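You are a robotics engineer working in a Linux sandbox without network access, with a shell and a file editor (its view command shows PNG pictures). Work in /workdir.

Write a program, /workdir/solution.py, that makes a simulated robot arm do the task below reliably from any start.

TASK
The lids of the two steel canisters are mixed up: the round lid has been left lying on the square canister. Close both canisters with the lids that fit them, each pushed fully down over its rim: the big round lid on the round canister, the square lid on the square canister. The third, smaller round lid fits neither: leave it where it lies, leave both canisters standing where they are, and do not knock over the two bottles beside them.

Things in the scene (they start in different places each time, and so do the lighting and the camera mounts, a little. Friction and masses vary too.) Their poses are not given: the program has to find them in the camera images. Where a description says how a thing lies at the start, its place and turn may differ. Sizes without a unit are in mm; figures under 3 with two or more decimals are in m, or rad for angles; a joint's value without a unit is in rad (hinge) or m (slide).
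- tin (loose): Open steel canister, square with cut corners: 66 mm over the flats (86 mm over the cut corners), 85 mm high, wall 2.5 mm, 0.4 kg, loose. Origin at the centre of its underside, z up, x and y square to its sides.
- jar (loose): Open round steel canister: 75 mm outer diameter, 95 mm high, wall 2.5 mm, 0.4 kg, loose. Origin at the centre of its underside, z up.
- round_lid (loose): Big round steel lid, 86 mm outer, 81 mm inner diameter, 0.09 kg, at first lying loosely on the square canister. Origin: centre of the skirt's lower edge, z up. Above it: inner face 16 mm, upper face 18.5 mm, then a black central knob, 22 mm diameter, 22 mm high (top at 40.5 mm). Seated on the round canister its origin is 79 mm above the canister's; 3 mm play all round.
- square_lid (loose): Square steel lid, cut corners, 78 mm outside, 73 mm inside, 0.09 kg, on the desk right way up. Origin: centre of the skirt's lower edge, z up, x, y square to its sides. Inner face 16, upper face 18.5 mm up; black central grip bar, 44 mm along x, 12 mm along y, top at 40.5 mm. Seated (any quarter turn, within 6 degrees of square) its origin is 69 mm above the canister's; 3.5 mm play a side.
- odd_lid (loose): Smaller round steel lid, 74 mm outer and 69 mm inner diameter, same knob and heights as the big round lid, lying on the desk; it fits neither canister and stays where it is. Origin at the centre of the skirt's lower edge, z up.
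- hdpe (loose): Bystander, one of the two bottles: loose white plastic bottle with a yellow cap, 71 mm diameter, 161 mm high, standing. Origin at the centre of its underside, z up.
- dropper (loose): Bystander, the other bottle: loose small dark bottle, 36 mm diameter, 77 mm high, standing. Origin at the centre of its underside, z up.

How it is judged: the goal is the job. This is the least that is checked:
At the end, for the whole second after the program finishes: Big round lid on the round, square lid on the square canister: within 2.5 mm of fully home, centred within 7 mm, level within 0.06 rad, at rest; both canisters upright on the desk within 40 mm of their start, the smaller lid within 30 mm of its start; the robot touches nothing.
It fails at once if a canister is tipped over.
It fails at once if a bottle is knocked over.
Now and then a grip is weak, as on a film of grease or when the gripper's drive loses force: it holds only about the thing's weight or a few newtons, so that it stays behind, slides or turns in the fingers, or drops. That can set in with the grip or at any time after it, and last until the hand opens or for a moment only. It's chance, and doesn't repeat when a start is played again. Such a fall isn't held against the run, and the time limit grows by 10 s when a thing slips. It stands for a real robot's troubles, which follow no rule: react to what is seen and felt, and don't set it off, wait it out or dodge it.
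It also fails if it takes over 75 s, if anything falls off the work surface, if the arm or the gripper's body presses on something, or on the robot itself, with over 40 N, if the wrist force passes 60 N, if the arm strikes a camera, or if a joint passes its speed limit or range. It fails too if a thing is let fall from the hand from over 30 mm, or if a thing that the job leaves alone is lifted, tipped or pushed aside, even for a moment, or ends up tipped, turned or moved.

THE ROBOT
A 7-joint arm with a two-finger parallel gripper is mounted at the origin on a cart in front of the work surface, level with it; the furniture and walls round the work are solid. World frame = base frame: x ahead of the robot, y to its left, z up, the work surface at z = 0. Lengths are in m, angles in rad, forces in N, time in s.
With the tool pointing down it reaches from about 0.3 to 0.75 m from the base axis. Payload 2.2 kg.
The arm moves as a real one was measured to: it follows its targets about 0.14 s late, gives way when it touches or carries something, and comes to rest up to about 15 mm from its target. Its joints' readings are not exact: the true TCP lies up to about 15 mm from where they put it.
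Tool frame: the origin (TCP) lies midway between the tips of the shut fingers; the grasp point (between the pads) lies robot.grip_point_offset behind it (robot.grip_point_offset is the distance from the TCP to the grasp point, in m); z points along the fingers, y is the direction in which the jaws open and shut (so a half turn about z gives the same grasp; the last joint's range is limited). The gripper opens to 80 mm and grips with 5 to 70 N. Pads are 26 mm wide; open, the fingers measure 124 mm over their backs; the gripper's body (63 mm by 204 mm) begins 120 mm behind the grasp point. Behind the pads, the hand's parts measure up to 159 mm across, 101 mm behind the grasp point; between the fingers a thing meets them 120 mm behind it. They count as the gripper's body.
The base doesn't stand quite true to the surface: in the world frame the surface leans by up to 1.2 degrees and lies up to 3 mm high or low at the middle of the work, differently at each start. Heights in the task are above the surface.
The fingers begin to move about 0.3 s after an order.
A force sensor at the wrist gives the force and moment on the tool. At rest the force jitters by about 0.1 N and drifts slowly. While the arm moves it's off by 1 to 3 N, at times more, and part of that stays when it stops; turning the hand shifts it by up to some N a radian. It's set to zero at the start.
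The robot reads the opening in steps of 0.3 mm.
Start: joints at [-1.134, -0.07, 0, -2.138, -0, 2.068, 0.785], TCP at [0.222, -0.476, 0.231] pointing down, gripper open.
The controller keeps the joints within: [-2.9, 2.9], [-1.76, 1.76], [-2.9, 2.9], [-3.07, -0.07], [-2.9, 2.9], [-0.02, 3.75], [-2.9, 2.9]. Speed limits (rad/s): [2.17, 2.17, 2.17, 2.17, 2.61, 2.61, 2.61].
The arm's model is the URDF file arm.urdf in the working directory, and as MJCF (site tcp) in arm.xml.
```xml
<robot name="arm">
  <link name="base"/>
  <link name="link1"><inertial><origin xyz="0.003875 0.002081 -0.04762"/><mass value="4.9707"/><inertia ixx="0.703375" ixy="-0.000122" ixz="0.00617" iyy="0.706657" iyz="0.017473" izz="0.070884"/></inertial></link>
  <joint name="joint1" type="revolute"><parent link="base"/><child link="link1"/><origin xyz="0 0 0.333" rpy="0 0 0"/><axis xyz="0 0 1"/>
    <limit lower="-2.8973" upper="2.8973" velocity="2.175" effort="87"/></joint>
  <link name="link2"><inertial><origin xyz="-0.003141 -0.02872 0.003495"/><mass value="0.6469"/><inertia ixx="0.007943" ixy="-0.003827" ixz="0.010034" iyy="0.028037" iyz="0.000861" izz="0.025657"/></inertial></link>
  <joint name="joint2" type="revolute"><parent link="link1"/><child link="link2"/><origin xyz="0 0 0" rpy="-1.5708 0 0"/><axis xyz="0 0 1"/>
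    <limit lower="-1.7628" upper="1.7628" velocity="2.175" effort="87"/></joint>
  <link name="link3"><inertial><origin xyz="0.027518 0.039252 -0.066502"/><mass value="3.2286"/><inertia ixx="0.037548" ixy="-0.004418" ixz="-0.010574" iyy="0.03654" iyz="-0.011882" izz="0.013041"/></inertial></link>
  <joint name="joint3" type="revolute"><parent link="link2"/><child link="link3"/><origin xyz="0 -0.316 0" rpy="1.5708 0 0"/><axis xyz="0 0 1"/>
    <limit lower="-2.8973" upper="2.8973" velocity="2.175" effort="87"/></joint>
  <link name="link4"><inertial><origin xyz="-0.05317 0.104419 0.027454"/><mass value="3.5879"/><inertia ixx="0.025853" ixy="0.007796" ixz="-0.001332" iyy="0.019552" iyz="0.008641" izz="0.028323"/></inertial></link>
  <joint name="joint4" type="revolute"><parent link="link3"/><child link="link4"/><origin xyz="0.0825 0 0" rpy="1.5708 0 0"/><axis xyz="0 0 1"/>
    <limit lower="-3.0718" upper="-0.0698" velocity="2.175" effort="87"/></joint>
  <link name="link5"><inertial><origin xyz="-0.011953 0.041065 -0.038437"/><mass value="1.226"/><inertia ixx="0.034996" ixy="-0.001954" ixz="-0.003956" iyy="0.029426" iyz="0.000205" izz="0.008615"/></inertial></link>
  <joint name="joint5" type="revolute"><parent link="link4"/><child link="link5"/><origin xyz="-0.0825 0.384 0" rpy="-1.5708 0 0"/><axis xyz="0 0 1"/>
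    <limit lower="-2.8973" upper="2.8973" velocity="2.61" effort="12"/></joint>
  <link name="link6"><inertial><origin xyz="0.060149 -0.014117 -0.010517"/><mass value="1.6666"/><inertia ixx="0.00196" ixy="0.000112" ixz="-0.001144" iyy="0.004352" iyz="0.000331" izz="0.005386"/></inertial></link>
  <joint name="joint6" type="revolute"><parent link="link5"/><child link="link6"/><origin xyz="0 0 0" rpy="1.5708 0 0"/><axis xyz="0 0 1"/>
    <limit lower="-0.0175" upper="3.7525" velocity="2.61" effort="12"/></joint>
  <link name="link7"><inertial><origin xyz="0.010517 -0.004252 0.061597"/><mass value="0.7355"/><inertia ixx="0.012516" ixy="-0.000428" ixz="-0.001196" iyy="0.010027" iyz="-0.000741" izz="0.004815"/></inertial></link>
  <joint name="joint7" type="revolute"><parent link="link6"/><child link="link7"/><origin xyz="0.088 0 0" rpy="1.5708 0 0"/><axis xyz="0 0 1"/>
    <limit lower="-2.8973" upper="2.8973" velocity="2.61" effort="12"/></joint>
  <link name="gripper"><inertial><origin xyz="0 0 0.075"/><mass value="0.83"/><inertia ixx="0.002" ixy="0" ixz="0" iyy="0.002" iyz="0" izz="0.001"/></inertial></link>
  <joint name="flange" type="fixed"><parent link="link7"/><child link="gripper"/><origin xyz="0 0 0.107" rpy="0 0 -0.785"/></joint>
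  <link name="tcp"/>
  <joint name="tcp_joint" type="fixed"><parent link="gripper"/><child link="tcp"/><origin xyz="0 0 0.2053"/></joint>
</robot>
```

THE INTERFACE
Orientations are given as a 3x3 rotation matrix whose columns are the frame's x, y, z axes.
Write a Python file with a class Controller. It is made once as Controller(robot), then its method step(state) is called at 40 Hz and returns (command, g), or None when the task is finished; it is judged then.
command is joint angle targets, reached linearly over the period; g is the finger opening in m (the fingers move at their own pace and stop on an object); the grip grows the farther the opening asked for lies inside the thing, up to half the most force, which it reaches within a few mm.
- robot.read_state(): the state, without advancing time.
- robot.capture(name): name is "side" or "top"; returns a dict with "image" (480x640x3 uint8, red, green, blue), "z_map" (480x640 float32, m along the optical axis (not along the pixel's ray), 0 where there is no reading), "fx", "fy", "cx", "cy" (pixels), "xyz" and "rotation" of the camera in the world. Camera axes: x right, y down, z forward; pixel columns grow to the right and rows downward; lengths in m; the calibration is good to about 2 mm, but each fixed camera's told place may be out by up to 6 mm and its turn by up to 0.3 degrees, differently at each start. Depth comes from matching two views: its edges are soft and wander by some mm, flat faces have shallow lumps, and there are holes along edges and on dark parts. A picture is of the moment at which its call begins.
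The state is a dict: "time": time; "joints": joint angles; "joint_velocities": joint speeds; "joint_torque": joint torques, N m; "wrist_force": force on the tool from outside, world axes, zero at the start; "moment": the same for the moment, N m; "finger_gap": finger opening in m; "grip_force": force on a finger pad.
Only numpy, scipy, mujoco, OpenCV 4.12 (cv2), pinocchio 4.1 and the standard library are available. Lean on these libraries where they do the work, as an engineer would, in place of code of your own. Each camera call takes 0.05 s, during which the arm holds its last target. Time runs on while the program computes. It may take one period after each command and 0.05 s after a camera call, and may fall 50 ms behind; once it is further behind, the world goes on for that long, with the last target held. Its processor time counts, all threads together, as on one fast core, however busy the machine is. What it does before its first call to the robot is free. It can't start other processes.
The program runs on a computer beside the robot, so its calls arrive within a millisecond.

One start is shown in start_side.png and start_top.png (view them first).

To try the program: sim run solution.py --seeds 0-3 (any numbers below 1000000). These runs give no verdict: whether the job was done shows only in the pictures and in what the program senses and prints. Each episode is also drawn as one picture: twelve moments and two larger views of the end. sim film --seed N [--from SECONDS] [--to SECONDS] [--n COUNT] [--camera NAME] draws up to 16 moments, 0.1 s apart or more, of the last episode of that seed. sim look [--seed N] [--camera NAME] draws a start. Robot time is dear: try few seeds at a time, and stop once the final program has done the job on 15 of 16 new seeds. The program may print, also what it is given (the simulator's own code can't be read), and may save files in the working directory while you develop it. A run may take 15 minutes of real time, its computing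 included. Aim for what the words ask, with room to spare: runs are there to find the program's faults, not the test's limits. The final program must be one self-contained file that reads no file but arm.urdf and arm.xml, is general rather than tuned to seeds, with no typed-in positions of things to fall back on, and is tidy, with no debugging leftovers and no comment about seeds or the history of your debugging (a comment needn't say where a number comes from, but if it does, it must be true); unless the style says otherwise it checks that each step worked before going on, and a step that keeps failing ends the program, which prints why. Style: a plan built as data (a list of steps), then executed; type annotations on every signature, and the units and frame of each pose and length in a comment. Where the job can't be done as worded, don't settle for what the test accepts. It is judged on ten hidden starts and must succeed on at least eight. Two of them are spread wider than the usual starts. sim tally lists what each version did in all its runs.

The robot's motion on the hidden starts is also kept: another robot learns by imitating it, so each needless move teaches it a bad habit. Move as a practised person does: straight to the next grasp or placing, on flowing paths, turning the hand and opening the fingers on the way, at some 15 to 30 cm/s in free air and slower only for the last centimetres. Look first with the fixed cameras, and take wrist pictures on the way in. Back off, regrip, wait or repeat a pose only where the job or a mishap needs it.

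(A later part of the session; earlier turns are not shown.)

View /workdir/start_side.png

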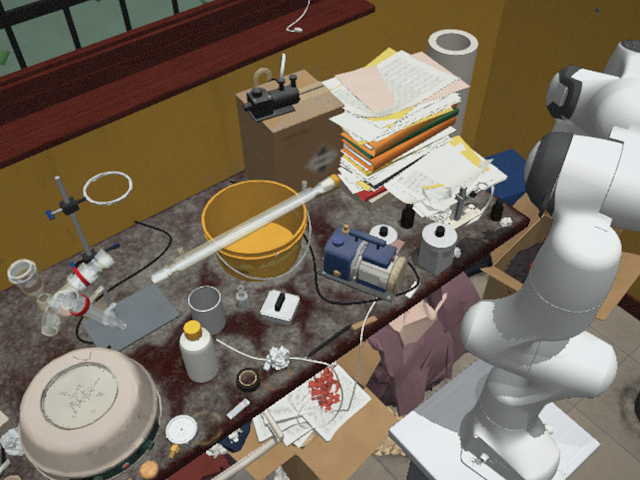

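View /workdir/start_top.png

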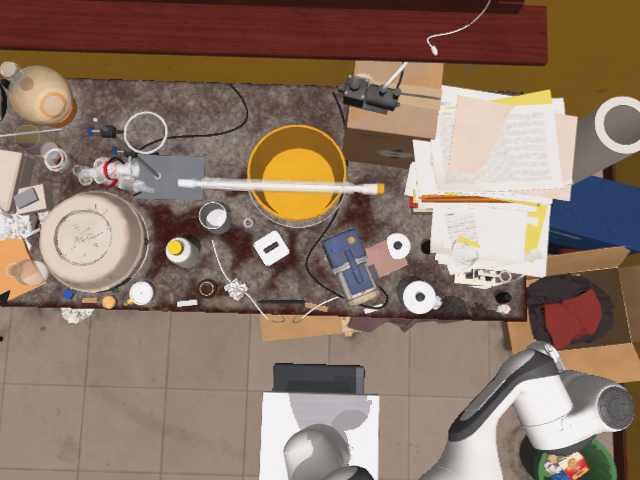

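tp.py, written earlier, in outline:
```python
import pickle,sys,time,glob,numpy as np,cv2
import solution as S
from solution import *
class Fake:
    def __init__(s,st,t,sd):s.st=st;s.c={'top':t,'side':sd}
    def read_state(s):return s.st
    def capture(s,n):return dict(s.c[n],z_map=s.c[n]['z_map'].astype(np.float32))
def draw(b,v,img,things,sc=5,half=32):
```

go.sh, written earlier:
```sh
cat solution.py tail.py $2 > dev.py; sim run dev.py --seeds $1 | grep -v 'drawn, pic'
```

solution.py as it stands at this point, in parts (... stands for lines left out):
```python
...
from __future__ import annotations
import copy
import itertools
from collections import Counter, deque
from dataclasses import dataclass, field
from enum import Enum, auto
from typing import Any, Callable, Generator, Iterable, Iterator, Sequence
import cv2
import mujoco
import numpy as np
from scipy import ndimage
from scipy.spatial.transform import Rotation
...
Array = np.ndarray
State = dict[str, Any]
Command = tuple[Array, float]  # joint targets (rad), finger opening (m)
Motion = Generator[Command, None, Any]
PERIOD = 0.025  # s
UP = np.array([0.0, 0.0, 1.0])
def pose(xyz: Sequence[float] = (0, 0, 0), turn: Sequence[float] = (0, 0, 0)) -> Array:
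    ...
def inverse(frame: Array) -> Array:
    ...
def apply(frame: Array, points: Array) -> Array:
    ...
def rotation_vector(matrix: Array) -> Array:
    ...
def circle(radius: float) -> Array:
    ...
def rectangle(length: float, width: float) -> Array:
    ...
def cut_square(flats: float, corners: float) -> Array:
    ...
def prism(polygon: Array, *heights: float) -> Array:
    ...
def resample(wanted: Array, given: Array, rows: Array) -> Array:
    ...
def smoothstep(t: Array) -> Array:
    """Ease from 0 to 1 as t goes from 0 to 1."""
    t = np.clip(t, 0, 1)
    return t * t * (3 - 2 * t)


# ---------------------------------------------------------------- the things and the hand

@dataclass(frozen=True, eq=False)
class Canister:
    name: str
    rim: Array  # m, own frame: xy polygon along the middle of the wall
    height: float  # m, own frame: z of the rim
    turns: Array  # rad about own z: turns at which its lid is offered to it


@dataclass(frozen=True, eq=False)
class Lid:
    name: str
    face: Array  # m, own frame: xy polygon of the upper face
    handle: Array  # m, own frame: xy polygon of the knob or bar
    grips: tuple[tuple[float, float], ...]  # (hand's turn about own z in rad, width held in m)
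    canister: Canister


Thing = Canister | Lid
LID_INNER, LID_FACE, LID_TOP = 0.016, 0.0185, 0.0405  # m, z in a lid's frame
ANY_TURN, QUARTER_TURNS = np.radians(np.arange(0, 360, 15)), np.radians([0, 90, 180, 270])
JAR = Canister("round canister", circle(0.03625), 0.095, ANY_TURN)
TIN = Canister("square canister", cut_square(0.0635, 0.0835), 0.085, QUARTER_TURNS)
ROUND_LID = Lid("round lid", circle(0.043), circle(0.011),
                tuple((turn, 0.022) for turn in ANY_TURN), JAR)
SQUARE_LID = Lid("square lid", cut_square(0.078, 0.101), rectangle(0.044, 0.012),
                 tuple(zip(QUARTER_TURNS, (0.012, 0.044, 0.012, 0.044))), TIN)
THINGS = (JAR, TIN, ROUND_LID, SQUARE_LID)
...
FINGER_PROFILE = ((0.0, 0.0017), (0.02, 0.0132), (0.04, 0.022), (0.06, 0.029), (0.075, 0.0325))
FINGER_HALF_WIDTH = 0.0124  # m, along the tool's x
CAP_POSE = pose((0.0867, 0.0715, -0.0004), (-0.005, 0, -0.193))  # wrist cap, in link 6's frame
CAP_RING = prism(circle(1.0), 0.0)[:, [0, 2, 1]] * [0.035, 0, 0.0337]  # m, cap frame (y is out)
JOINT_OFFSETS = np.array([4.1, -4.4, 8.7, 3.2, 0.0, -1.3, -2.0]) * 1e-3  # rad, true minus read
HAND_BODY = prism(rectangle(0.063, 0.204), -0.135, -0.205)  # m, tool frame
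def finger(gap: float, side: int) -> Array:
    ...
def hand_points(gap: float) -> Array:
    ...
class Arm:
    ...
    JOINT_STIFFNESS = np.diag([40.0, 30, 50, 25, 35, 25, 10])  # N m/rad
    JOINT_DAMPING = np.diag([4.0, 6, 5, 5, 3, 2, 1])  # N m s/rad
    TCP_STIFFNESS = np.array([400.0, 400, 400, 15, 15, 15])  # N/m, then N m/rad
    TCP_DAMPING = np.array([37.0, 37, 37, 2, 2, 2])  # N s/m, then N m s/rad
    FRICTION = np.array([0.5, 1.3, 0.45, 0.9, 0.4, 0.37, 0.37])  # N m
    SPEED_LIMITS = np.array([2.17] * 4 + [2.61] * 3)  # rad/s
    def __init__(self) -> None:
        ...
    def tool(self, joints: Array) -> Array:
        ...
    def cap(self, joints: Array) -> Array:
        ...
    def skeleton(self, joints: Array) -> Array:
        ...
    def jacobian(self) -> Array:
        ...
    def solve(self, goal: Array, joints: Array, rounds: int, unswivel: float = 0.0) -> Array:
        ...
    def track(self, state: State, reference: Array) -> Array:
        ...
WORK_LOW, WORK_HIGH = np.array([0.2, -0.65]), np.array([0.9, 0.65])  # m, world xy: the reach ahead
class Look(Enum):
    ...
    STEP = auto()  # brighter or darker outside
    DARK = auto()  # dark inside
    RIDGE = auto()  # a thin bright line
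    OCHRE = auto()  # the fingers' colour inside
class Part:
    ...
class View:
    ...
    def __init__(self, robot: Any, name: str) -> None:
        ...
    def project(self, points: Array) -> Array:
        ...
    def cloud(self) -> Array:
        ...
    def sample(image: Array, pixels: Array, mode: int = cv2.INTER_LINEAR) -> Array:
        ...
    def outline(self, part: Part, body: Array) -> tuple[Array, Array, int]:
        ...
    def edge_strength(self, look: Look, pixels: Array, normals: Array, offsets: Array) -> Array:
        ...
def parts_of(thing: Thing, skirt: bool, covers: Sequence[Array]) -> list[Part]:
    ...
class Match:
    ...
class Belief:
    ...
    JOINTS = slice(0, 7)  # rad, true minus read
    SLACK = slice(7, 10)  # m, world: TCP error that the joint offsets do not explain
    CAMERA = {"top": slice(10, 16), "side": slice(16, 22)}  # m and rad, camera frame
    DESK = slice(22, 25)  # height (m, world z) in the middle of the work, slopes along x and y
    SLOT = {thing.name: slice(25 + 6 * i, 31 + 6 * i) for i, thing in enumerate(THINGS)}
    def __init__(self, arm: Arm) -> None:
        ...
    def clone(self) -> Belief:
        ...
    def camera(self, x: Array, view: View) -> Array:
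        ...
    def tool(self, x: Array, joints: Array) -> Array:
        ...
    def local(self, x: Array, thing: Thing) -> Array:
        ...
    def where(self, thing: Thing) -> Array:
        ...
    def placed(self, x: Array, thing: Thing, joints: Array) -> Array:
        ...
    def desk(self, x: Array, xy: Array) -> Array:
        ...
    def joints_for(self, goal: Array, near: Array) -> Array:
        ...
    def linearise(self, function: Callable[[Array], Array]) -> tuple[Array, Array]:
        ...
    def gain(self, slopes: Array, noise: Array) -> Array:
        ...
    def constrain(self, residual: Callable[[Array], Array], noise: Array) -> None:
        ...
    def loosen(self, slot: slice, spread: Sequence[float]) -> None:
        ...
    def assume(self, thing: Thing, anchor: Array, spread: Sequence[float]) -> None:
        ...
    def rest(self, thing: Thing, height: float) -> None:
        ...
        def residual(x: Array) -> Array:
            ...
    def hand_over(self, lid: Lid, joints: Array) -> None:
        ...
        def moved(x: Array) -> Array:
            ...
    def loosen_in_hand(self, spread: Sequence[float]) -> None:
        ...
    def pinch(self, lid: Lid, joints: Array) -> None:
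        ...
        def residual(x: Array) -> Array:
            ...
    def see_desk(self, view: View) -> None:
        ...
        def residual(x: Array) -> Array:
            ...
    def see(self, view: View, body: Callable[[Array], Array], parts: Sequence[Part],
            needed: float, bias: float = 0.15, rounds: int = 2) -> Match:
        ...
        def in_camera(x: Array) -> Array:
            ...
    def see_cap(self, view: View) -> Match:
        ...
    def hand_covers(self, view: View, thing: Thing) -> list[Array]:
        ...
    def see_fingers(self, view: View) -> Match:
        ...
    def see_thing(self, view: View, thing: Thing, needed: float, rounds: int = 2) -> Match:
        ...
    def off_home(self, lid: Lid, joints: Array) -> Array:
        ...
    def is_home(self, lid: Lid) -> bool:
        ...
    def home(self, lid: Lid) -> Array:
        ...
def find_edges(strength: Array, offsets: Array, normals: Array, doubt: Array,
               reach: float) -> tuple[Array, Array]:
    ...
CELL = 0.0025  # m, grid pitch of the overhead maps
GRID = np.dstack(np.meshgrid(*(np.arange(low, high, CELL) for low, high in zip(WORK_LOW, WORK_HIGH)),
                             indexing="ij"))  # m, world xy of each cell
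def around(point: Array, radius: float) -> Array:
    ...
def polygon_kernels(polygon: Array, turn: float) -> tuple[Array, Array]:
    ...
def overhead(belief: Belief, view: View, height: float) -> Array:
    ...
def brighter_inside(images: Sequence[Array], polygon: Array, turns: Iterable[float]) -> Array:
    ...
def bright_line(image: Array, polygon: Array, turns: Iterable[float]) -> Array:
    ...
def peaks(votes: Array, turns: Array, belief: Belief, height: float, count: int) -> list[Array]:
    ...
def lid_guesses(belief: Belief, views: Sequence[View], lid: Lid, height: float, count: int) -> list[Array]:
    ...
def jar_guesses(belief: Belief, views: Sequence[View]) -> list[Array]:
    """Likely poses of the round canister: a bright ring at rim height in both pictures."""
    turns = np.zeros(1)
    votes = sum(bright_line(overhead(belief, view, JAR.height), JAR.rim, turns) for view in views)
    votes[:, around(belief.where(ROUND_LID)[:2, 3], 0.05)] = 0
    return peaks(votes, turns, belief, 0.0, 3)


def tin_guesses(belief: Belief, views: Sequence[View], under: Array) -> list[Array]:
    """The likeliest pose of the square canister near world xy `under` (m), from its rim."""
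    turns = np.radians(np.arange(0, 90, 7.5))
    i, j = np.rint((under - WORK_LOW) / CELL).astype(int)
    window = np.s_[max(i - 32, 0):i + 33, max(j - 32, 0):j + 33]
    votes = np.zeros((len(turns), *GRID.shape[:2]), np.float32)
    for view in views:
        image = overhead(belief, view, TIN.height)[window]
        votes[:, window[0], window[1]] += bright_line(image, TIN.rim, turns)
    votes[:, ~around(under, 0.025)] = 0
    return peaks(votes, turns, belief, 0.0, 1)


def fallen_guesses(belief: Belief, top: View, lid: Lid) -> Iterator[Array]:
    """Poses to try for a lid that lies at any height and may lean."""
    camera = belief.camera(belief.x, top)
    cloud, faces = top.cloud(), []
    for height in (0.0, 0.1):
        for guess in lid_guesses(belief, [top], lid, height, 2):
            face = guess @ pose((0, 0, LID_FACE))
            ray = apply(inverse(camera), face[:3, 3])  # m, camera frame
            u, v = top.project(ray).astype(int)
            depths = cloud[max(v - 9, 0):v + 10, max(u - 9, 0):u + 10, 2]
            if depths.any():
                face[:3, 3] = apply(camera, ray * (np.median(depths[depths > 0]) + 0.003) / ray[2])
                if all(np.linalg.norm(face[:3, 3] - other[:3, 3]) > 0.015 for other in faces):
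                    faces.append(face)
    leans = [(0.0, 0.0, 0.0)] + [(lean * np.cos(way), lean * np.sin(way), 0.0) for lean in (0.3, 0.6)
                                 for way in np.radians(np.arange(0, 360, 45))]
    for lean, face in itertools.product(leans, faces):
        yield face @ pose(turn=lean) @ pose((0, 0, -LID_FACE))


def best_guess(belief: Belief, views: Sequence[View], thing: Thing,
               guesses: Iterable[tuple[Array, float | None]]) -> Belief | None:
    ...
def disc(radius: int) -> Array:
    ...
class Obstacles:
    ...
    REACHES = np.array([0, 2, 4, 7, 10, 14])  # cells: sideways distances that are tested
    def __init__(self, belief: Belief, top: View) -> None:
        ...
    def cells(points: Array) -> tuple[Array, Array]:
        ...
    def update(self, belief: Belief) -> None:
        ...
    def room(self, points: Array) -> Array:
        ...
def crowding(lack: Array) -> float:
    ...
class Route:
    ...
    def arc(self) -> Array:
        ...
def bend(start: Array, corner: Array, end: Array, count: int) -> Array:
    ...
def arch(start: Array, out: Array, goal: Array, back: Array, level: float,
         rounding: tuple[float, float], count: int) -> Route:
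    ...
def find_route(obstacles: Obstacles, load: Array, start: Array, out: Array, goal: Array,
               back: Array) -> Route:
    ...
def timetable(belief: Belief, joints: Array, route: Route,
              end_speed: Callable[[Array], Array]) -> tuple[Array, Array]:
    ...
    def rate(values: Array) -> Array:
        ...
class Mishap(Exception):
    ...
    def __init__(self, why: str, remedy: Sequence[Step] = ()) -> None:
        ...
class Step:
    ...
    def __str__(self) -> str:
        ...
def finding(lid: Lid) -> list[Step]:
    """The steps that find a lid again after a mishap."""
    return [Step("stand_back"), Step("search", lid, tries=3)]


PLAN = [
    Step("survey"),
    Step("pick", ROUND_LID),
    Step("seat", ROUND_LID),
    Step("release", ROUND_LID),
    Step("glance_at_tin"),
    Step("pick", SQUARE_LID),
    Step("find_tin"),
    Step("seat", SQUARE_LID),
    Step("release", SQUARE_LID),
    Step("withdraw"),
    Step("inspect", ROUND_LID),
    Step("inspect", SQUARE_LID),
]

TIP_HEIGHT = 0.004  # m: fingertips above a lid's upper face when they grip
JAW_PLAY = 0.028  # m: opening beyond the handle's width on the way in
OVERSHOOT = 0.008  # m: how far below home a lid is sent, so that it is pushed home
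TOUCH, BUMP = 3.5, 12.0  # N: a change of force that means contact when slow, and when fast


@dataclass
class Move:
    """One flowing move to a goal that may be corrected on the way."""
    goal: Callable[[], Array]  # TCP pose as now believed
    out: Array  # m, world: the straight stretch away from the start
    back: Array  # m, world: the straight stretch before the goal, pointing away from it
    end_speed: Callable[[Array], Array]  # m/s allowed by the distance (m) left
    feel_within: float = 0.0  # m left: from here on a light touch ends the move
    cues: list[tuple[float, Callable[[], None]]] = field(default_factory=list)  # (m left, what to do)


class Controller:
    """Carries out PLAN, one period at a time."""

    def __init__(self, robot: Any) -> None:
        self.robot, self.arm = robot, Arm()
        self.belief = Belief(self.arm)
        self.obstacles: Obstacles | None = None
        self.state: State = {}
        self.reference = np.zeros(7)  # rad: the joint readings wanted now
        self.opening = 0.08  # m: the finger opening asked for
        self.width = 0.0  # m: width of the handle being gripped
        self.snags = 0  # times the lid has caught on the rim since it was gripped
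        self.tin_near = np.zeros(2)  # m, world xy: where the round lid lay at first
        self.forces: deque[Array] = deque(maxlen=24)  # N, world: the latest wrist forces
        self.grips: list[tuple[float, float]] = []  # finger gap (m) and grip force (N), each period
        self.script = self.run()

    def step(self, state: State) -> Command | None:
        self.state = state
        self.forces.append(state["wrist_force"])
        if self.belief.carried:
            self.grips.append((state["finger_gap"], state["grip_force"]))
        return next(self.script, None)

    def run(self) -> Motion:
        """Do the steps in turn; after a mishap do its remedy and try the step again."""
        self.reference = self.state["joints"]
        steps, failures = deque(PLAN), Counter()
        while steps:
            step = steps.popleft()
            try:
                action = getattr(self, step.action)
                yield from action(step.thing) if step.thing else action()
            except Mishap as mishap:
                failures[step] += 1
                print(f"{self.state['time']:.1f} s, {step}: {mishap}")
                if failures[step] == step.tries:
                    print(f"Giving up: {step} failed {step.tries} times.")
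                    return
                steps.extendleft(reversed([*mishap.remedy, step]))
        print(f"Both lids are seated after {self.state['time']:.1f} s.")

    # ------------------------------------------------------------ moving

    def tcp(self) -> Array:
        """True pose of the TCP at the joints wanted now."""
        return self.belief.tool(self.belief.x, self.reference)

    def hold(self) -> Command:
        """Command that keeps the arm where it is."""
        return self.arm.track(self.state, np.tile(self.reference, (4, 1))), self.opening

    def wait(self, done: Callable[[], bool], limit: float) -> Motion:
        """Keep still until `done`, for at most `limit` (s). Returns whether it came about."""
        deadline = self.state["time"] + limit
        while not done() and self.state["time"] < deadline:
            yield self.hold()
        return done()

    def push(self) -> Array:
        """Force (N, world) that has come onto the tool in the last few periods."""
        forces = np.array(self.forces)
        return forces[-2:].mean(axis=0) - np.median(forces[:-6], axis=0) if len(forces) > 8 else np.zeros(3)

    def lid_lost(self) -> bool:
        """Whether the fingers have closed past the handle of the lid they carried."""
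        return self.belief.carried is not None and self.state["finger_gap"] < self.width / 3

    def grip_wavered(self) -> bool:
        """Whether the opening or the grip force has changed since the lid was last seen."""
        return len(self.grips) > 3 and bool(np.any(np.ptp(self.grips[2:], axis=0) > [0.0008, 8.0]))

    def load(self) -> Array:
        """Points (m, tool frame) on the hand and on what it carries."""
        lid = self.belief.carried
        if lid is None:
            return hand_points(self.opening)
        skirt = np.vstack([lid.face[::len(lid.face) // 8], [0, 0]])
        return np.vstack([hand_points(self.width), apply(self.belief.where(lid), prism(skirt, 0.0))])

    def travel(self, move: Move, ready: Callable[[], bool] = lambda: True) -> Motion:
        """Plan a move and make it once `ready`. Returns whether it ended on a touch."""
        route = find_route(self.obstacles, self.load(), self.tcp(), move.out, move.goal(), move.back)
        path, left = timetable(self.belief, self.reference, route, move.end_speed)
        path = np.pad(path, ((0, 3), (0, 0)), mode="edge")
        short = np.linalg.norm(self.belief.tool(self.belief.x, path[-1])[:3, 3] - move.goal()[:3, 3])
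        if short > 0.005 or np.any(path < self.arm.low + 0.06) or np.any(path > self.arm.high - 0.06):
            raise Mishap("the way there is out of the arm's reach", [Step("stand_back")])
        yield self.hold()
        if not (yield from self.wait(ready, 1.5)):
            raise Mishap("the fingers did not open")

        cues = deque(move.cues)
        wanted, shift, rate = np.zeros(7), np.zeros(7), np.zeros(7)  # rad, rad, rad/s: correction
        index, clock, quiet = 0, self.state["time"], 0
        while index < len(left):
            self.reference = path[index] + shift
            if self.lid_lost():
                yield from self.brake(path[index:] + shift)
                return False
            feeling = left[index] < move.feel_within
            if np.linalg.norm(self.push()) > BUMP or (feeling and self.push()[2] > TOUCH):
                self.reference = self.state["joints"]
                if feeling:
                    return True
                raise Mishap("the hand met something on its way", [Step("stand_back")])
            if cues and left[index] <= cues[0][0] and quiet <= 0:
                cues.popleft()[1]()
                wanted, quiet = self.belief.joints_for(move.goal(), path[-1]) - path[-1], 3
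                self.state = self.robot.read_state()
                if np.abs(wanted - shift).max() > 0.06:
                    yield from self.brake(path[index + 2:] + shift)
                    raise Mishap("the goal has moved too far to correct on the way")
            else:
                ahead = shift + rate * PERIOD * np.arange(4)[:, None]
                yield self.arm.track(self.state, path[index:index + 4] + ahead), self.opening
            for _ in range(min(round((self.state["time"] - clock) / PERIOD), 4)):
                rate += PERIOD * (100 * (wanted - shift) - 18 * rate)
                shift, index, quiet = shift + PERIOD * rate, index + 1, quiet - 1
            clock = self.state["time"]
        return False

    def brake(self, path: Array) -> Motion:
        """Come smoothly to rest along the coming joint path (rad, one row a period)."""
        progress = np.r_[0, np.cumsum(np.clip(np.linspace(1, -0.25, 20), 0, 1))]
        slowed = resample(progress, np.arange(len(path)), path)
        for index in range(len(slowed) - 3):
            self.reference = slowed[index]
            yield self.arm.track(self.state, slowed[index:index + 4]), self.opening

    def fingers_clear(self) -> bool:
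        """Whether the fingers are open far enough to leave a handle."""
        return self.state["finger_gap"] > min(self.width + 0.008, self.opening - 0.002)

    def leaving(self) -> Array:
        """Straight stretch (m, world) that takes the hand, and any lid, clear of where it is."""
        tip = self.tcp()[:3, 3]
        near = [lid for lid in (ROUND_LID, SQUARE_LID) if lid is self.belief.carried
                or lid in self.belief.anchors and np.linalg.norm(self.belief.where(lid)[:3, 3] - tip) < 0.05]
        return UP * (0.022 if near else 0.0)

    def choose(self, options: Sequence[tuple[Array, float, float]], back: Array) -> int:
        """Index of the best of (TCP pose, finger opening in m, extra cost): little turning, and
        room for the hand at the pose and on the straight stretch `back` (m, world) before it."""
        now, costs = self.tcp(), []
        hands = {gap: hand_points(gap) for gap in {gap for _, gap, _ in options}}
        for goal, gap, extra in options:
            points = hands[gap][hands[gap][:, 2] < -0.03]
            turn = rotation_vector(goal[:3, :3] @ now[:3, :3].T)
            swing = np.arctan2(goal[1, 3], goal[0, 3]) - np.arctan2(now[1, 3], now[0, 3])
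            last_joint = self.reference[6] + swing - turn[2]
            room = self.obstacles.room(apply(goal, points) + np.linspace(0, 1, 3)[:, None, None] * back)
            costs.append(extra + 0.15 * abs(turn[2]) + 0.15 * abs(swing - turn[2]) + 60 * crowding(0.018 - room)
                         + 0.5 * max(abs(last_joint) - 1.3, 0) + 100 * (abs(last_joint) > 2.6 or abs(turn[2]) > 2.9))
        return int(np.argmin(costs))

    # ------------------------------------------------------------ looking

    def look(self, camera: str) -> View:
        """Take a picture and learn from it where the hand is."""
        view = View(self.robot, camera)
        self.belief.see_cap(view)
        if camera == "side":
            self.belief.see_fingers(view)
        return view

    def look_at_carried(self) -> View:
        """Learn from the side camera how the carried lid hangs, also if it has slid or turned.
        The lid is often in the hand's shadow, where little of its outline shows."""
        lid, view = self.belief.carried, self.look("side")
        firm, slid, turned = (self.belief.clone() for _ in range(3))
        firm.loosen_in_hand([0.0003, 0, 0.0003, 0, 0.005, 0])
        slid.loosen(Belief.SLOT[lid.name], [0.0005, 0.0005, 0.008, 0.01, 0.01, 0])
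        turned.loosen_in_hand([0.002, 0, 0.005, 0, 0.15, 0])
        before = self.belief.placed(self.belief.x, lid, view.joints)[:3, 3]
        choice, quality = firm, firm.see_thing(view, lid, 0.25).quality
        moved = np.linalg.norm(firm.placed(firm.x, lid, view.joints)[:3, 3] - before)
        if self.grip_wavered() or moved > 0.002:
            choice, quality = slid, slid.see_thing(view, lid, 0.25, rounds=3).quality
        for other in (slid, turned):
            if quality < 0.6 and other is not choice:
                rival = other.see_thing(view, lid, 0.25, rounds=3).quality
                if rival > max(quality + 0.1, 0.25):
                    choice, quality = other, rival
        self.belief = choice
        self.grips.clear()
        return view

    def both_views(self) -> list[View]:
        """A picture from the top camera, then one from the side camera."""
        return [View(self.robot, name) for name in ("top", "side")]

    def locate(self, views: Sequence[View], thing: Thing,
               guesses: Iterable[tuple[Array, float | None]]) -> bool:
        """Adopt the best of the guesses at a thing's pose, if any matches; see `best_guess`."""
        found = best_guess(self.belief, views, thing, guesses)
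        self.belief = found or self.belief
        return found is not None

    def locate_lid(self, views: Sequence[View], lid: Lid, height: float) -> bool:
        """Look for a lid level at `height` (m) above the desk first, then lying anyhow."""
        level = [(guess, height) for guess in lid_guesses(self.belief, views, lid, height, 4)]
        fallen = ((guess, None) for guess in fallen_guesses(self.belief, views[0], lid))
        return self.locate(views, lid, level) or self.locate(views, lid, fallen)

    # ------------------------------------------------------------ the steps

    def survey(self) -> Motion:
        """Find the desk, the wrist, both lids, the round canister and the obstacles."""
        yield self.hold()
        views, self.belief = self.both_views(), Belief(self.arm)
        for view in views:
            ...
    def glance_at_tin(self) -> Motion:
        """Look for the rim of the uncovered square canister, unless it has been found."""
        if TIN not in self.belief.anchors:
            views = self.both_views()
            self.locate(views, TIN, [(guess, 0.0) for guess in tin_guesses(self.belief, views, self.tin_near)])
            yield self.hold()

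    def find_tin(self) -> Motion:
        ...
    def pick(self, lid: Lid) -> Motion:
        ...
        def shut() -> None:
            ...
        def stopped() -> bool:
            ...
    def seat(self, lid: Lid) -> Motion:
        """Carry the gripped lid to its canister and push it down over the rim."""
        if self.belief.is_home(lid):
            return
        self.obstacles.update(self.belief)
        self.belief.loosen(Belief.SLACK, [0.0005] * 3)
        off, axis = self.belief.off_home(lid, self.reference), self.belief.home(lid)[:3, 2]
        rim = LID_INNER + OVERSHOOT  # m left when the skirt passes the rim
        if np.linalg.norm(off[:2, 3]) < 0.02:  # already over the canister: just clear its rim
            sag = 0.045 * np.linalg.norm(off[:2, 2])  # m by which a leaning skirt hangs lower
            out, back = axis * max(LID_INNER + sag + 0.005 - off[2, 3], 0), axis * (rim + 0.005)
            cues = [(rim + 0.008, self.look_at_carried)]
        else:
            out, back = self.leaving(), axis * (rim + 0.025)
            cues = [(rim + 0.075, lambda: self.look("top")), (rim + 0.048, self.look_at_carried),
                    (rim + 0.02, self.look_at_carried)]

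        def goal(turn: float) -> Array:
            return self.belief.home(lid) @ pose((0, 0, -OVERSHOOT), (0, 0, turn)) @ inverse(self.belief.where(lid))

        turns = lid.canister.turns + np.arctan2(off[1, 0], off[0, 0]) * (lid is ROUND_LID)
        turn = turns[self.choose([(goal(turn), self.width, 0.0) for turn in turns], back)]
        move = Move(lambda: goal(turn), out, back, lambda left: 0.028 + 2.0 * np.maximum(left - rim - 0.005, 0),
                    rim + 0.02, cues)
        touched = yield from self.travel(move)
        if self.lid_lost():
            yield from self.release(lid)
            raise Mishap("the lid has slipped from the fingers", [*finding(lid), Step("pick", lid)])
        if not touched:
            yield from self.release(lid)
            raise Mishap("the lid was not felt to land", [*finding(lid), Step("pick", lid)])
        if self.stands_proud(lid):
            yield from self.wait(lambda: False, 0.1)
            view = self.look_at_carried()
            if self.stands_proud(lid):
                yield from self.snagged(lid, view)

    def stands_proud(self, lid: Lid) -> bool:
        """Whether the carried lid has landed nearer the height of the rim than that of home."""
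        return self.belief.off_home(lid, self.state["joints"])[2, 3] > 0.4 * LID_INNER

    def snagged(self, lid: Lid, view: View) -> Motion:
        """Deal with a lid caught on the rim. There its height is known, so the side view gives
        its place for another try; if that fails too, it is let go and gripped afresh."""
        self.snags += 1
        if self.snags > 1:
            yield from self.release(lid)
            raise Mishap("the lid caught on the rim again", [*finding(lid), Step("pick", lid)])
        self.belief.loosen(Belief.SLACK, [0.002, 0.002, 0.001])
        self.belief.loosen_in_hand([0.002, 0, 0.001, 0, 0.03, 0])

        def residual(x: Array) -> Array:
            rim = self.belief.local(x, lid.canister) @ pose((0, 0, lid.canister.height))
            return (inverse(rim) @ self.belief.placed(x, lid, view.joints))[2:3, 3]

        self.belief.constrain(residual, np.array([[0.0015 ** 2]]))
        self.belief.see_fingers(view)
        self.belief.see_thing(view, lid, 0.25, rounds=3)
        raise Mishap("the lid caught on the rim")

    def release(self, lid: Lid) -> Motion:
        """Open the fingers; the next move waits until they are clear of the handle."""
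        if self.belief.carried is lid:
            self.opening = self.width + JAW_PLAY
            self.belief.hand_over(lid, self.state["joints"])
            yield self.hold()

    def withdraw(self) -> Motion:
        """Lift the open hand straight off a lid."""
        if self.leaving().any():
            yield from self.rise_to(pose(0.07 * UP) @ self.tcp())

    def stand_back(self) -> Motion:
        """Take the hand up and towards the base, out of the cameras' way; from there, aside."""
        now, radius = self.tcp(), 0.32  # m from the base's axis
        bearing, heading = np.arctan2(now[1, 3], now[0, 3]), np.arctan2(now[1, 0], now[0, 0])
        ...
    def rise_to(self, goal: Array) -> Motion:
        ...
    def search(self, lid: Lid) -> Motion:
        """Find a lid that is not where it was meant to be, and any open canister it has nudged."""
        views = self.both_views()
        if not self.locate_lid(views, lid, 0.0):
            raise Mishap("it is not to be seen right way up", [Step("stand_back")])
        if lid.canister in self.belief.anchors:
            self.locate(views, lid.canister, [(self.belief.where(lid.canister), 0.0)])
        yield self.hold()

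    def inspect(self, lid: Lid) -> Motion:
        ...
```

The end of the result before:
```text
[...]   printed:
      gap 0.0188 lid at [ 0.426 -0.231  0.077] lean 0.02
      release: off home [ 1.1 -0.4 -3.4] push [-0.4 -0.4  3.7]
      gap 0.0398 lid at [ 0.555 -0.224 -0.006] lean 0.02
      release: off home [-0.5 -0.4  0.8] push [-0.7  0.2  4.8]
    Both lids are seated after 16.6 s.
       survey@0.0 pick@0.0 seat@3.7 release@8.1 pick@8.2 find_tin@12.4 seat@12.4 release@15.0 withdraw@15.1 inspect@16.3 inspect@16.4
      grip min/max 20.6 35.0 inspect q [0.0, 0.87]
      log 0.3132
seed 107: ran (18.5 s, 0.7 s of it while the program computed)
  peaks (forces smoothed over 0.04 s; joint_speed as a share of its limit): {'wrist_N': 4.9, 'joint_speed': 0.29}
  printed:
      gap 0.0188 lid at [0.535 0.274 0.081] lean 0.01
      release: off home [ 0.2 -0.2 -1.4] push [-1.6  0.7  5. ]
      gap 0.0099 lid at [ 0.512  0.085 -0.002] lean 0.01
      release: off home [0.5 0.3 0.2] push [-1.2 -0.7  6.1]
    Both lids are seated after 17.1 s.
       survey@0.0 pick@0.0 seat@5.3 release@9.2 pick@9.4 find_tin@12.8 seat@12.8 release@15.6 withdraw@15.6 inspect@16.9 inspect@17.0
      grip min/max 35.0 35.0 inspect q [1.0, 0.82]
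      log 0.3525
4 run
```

```bash
cd /workdir; cat > tm.py <<'E'
from tp import *
for k in('0.3557','0.3673','0.3712'):
    log,pics,EV,marks=pickle.load(open(f'data/r_{k}.pkl','rb'));t=np.array([l[0]['time'] for l in log]);F=np.array([l[0]['wrist_force'] for l in log]);M=np.array([l[0]['moment'] for l in log])
    for (a,n),(b,m) in zip(marks,marks[1:]):
        if n=='seat' and m in('seat','release'):
            i=np.searchsorted(t,b-.05);w=slice(i-3,i);z=slice(i-22,i-10);f=F[w].mean(0)-F[z].mean(0);mo=M[w].mean(0)-M[z].mean(0)
            print(k,round(b,1),m,f.round(1),[ (np.cross(UP,mo+np.cross(-log[i][3][:3,2]*h,f))[:2]/f[2]*1e3).round() for h in(0,.1,.2)])
log,pics,EV,marks=pickle.load(open('data/r_0.3557.pkl','rb'))
P=[p for p in pics if abs(p[1]['time']-12.95)<.2];N={t.name:t for t in THINGS}
b=Belief(Arm());x,an,_=P[0][3];b.x=x;b.cov*=1e-2;b.anchors={N[k]:a for k,a in an.items()};r=Fake(P[0][1],P[0][2],P[1][2]);V=[View(r,'top'),View(r,'side')]
print(b.home(ROUND_LID)[:3,3]);res=[]
for g in fallen_guesses(b,V[0],ROUND_LID):
    tr=b.clone();tr.assume(ROUND_LID,g,[.004,.004,.008,.12,.12,0]);m=[tr.see_thing(v,ROUND_LID,.45,3) for v in V];res.append((m[0].quality+m[1].quality,tr))
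    if len(res)<12:print(g[:3,3].round(3),m)
tr=max(res,key=lambda a:a[0])[1];print(max(a[0] for a in res),tr.where(ROUND_LID).round(3))
cv2.imwrite('pics/a.png',np.hstack([draw(tr,v,r.c[v.name]['image'],[ROUND_LID],8,45)[0] for v in V]))
cv2.imwrite('pics/b.png',np.hstack([P[0][2]['image'],P[1][2]['image']])[...,::-1])
E
python tm.py
```

View /workdir/pics/b.png

```text
0.3557 9.8 seat [-0.7 -0.4  4.1] [array([-64., -12.]), array([-45.,  -3.]), array([-26.,   5.])]
0.3557 10.8 release [-0.8  0.9  5.3] [array([-46.,  33.]), array([-30.,  15.]), array([-13.,  -3.])]
0.3673 6.6 release [-0.7 -1.6  0.1] [array([ -663., -1507.]), array([ -78., -259.]), array([507., 988.])]
0.3673 17.2 release [-0.3 -0.4  0.2] [array([33., 49.]), array([138., 203.]), array([243., 358.])]
0.3673 24.0 seat [-0.3  0.1  2.6] [array([ 77., -17.]), array([ 60., -23.]), array([ 42., -29.])]
0.3673 25.0 release [-1.1 -0.1  3.9] [array([ 49., -27.]), array([ 51., -25.]), array([ 52., -24.])]
0.3673 33.3 seat [-0.5  0.1  4.5] [array([-26., -63.]), array([-14., -65.]), array([ -2., -66.])]
0.3673 34.3 release [-0.8 -0.8  5.4] [array([-53., -46.]), array([-37., -31.]), array([-20., -17.])]
0.3712 9.2 seat [-0.3 -0.   3.8] [array([-49.,  54.]), array([-41.,  54.]), array([-34.,  53.])]
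0.3712 10.2 release [-0.8  0.4  4.5] [array([-77.,  60.]), array([-61.,  51.]), array([-45.,  42.])]
0.3712 12.9 release [ 0.7 -0.2  0. ] [array([ 6894., -2756.]), array([ 3346., -1943.]), array([ -201., -1129.])]
0.3712 20.9 release [-0.3  0.2  1. ] [array([54., 90.]), array([64., 45.]), array([74.,  0.])]
[ 0.44704881 -0.21953253  0.07459183]
[0.499 0.072 0.005] [Match(visible=1.0, quality=0.26506024096385544), Match(visible=1.0, quality=0.425531914893617)]
[0.479 0.415 0.106] [Match(visible=1.0, quality=0.3), Match(visible=1.0, quality=0.3274336283185841)]
[ 0.481 -0.491  0.016] [Match(visible=1.0, quality=0.28735632183908044), Match(visible=0.06329113924050633, quality=0.0)]
[0.499 0.078 0.006] [Match(visible=1.0, quality=0.37349397590361444), Match(visible=0.9540229885057471, quality=0.2891566265060241)]
[0.479 0.421 0.107] [Match(visible=1.0, quality=0.3258426966292135), Match(visible=0.9541284403669725, quality=0.2403846153846154)]
[ 0.481 -0.486  0.017] [Match(visible=0.7710843373493976, quality=0.328125), Match(visible=0.0684931506849315, quality=0.0)]
[0.496 0.076 0.006] [Match(visible=1.0, quality=0.3614457831325301), Match(visible=1.0, quality=0.38202247191011235)]
[0.475 0.419 0.107] [Match(visible=1.0, quality=0.3111111111111111), Match(visible=0.9629629629629629, quality=0.28846153846153844)]
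[ 0.477 -0.487  0.017] [Match(visible=0.8941176470588236, quality=0.39473684210526316), Match(visible=0.0410958904109589, quality=0.0)]
[0.494 0.072 0.006] [Match(visible=1.0, quality=0.3253012048192771), Match(visible=0.9550561797752809, quality=0.36470588235294116)]
[0.473 0.415 0.107] [Match(visible=1.0, quality=0.28888888888888886), Match(visible=0.8962264150943396, quality=0.3684210526315789)]
0.850498769270631 [[ 0.978 -0.022  0.209  0.496]
 [-0.022  0.978  0.209  0.068]
 [-0.209 -0.209  0.955  0.006]
 [ 0.     0.     0.     1.   ]]
```

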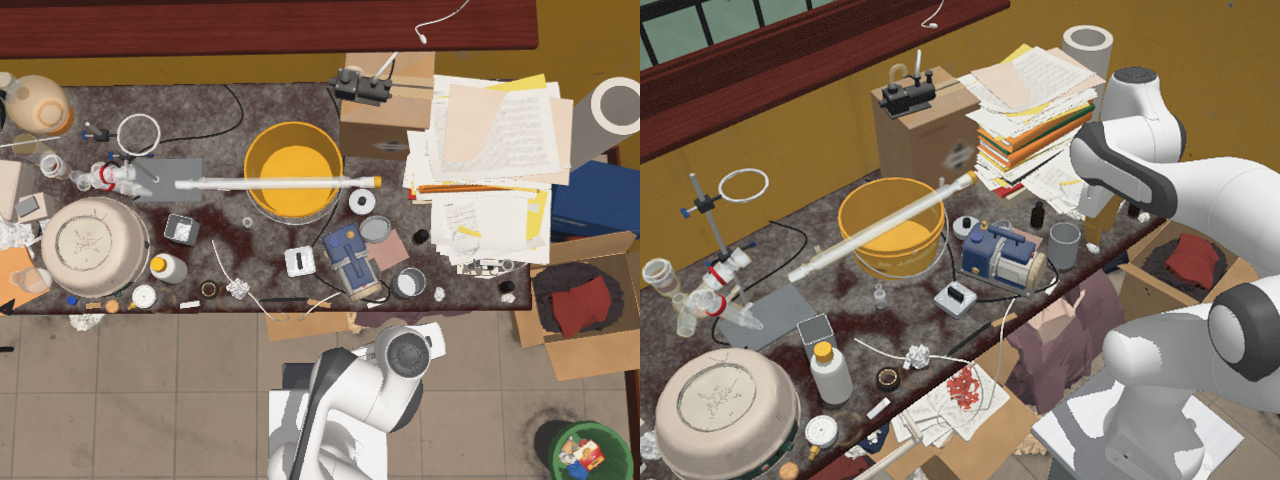

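```bash
cd /workdir; python - <<'E'
s=open('solution.py').read()
def R(a,b):
    global s
    assert s.count(a)==1,(s.count(a),a);s=s.replace(a,b)
def B(a,b,new):
    global s
    i=s.index(a);j=s.index(b,i) if b else len(s);s=s[:i]+new+s[j:]
B("def tin_guesses","def fallen_guesses",'''def rim_guesses(belief: Belief, views: Sequence[View], canister: Canister, near: Array) -> list[Array]:
    """The likeliest pose of an open canister close to the world xy `near` (m), from its rim."""
    turns = np.radians(np.arange(0, 90, 7.5) if canister is TIN else [0])
    i, j = np.rint((near - WORK_LOW) / CELL).astype(int)
    rows, columns = np.s_[max(i - 36, 0):i + 37, max(j - 36, 0):j + 37]
    votes = np.zeros((len(turns), *GRID.shape[:2]), np.float32)
    for view in views:
        image = overhead(belief, view, canister.height)
        votes[:, rows, columns] += bright_line(image[rows, columns], canister.rim, turns)
    votes[:, ~around(near, 0.035)] = 0
    return peaks(votes, turns, belief, 0.0, 1)


''')
B("            views = self.both_views()\n            self.locate(views, TIN","            yield self.hold()","            self.locate_rim(TIN, self.tin_near)\n")
R('''    # ------------------------------------------------------------ the steps
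''','''    def locate_rim(self, canister: Canister, near: Array) -> bool:
        """Look for an open canister close to the world xy `near` (m)."""
        views = self.both_views()
        return self.locate(views, canister, [(guess, 0.0) for guess in rim_guesses(self.belief, views, canister, near)])

    # ------------------------------------------------------------ the steps
''')
B("        if self.stands_proud(lid):\n            yield from self.wait","    def release(",'''        if self.stands_proud(lid):
            unloaded = np.median(list(self.loads)[:-6], axis=0)
            yield from self.wait(lambda: False, 0.1)
            view = self.look_at_carried()
            if self.stands_proud(lid):
                self.snags += 1
                if self.snags % 2 == 0:
                    raise Mishap("the lid caught on the rim again", [Step("stand_back"), Step("recheck", lid.canister)])
                self.learn_from_snag(lid, view, np.mean(list(self.loads)[-3:], axis=0) - unloaded)
                raise Mishap("the lid caught on the rim")

    def stands_proud(self, lid: Lid) -> bool:
        """Whether the carried lid has landed nearer the height of the rim than that of home."""
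        return self.belief.off_home(lid, self.state["joints"])[2, 3] > 0.4 * LID_INNER

    def learn_from_snag(self, lid: Lid, view: View, load: Array) -> None:
        """On the rim a lid's height is known, so the side view gives its place. If that shows no
        cause, `load` (N and N m, world) does: the skirt bears on the side it must move towards."""
        belief = self.belief

        def off_rim(x: Array) -> Array:
            """m, world axes: from the centre of the rim to the lid's origin."""
            rim = belief.local(x, lid.canister) @ pose(lid.canister.height * UP)
            return belief.placed(x, lid, view.joints)[:3, 3] - rim[:3, 3]

        belief.loosen(Belief.SLACK, [0.002, 0.002, 0.001])
        belief.loosen_in_hand([0.002, 0, 0.001, 0, 0.03, 0])
        belief.loosen(Belief.SLOT[lid.canister.name], [0.004, 0.004, 0, 0, 0, 0])
        belief.constrain(lambda x: off_rim(x)[2:], 0.0015 ** 2 * np.eye(1))
        belief.see_fingers(view)
        belief.see_thing(view, lid, 0.25, rounds=3)
        if np.linalg.norm(off_rim(belief.x)[:2]) < 0.003:
            side = np.cross(UP, load[3:] - np.cross(MOMENT_ARM * self.tcp()[:3, 2], load[:3]))[:2]
            side /= np.linalg.norm(side)
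            belief.constrain(lambda x: off_rim(x)[:2] + 0.005 * side, 0.0015 ** 2 * np.eye(2))

    def recheck(self, canister: Canister) -> Motion:
        """Measure an open canister afresh, in case it has been nudged."""
        if not self.locate_rim(canister, self.belief.where(canister)[:2, 3]):
            raise Mishap("its rim is not to be seen", [Step("stand_back")])
        yield self.hold()

''')
R("TOUCH, BUMP","TOUCH, BUMP ") if False else None
R("\n\n@dataclass\nclass Move:","MOMENT_ARM = 0.12  # m: roughly from the wrist's force sensor to a gripped lid\n\n\n@dataclass\nclass Move:")
R("        self.forces: deque[Array] = deque(maxlen=24)  # N, world: the latest wrist forces","        self.loads: deque[Array] = deque(maxlen=24)  # latest wrist force (N) and moment (N m), world")
R('self.forces.append(state["wrist_force"])','self.loads.append(np.r_[state["wrist_force"], state["moment"]])')
R("forces = np.array(self.forces)","forces = np.array(self.loads)[:, :3]")
open('solution.py','w').write(s)
s=open('hook2.py').read()
s=s[:s.index('CFG={')]+"CFG={'0.3557':('snag',0,(.011,.006,0)),'0.3673':('snag',1,(-.005,.004,0)),'0.3712':('snag',0,(.004,-.004,0))}\n"
open('hook2.py','w').write(s)
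E
bash go.sh 102,104,105 hook2.py
```

```text
seed 102: ran (21.95 s, 0.75 s of it while the program computed)
  peaks (forces smoothed over 0.04 s; joint_speed as a share of its limit): {'wrist_N': 3.09, 'joint_speed': 0.57}
  printed:
      gap 0.0188 lid at [0.592 0.32  0.082] lean 0.01
    9.4 s, seat (round lid): the lid caught on the rim
      release: off home [-0.7 -0.4  1.6] push [-1.   0.6  3.8]
      gap 0.0092 lid at [ 0.638 -0.16  -0.007] lean 0.29
      release: off home [ 1.1 -0.3 -4.1] push [-0.1  0.   3.5]
    Both lids are seated after 20.6 s.
       survey@0.0 pick@0.0 seat@5.6 seat@9.4 release@10.8 pick@10.9 find_tin@13.6 seat@13.6 release@19.1 withdraw@19.1 inspect@20.3 inspect@20.4
      grip min/max 9.5 35.1 inspect q [0.0, 0.8]
      log 0.3712
seed 104: ran (25.22 s, 0.72 s of it while the program computed)
  peaks (forces smoothed over 0.04 s; joint_speed as a share of its limit): {'wrist_N': 5.36, 'joint_speed': 0.44}
  printed:
      gap 0.0188 lid at [0.587 0.392 0.085] lean 0.02
    9.8 s, seat (round lid): the lid caught on the rim
    10.8 s, seat (round lid): the lid caught on the rim again
      release: off home [ 0.3 -0.1 -0.1] push [-0.6  0.1  5.6]
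      gap 0.0099 lid at [ 0.5    0.072 -0.002] lean 0.02
      release: off home [ 0.1 -0.5  2. ] push [-0.4 -0.1  3.5]
    Both lids are seated after 23.8 s.
       survey@0.0 pick@0.0 seat@5.7 seat@9.8 stand_back@10.8 seat@12.6 release@15.5 pick@15.7 find_tin@19.0 seat@19.0 release@22.3 withdraw@22.3 inspect@23.6 inspect@23.7
      grip min/max 6.4 35.1 inspect q [0.96, 0.62]
      log 0.3557
seed 105: ran (21.36 s, 0.76 s of it while the program computed)
  peaks (forces smoothed over 0.04 s; joint_speed as a share of its limit): {'wrist_N': 5.22, 'joint_speed': 0.41}
  printed:
      gap 0.0188 lid at [0.594 0.385 0.082] lean 0.01
      release: off home [ 0.2 -0.2 -0.4] push [-1.6  0.7  6.1]
      gap 0.0099 lid at [ 0.611 -0.182 -0.002] lean 0.29
    17.0 s, seat (square lid): the lid caught on the rim
      release: off home [0.9 0.6 0.1] push [-0.6 -0.2  3.9]
    Both lids are seated after 20.0 s.
       survey@0.0 pick@0.0 seat@5.8 release@10.2 pick@10.4 find_tin@13.1 seat@13.1 seat@17.0 release@18.5 withdraw@18.5 inspect@19.7 inspect@19.8
      grip min/max 35.0 35.0 inspect q [0.0, 0.84]
      log 0.3673
3 run
```

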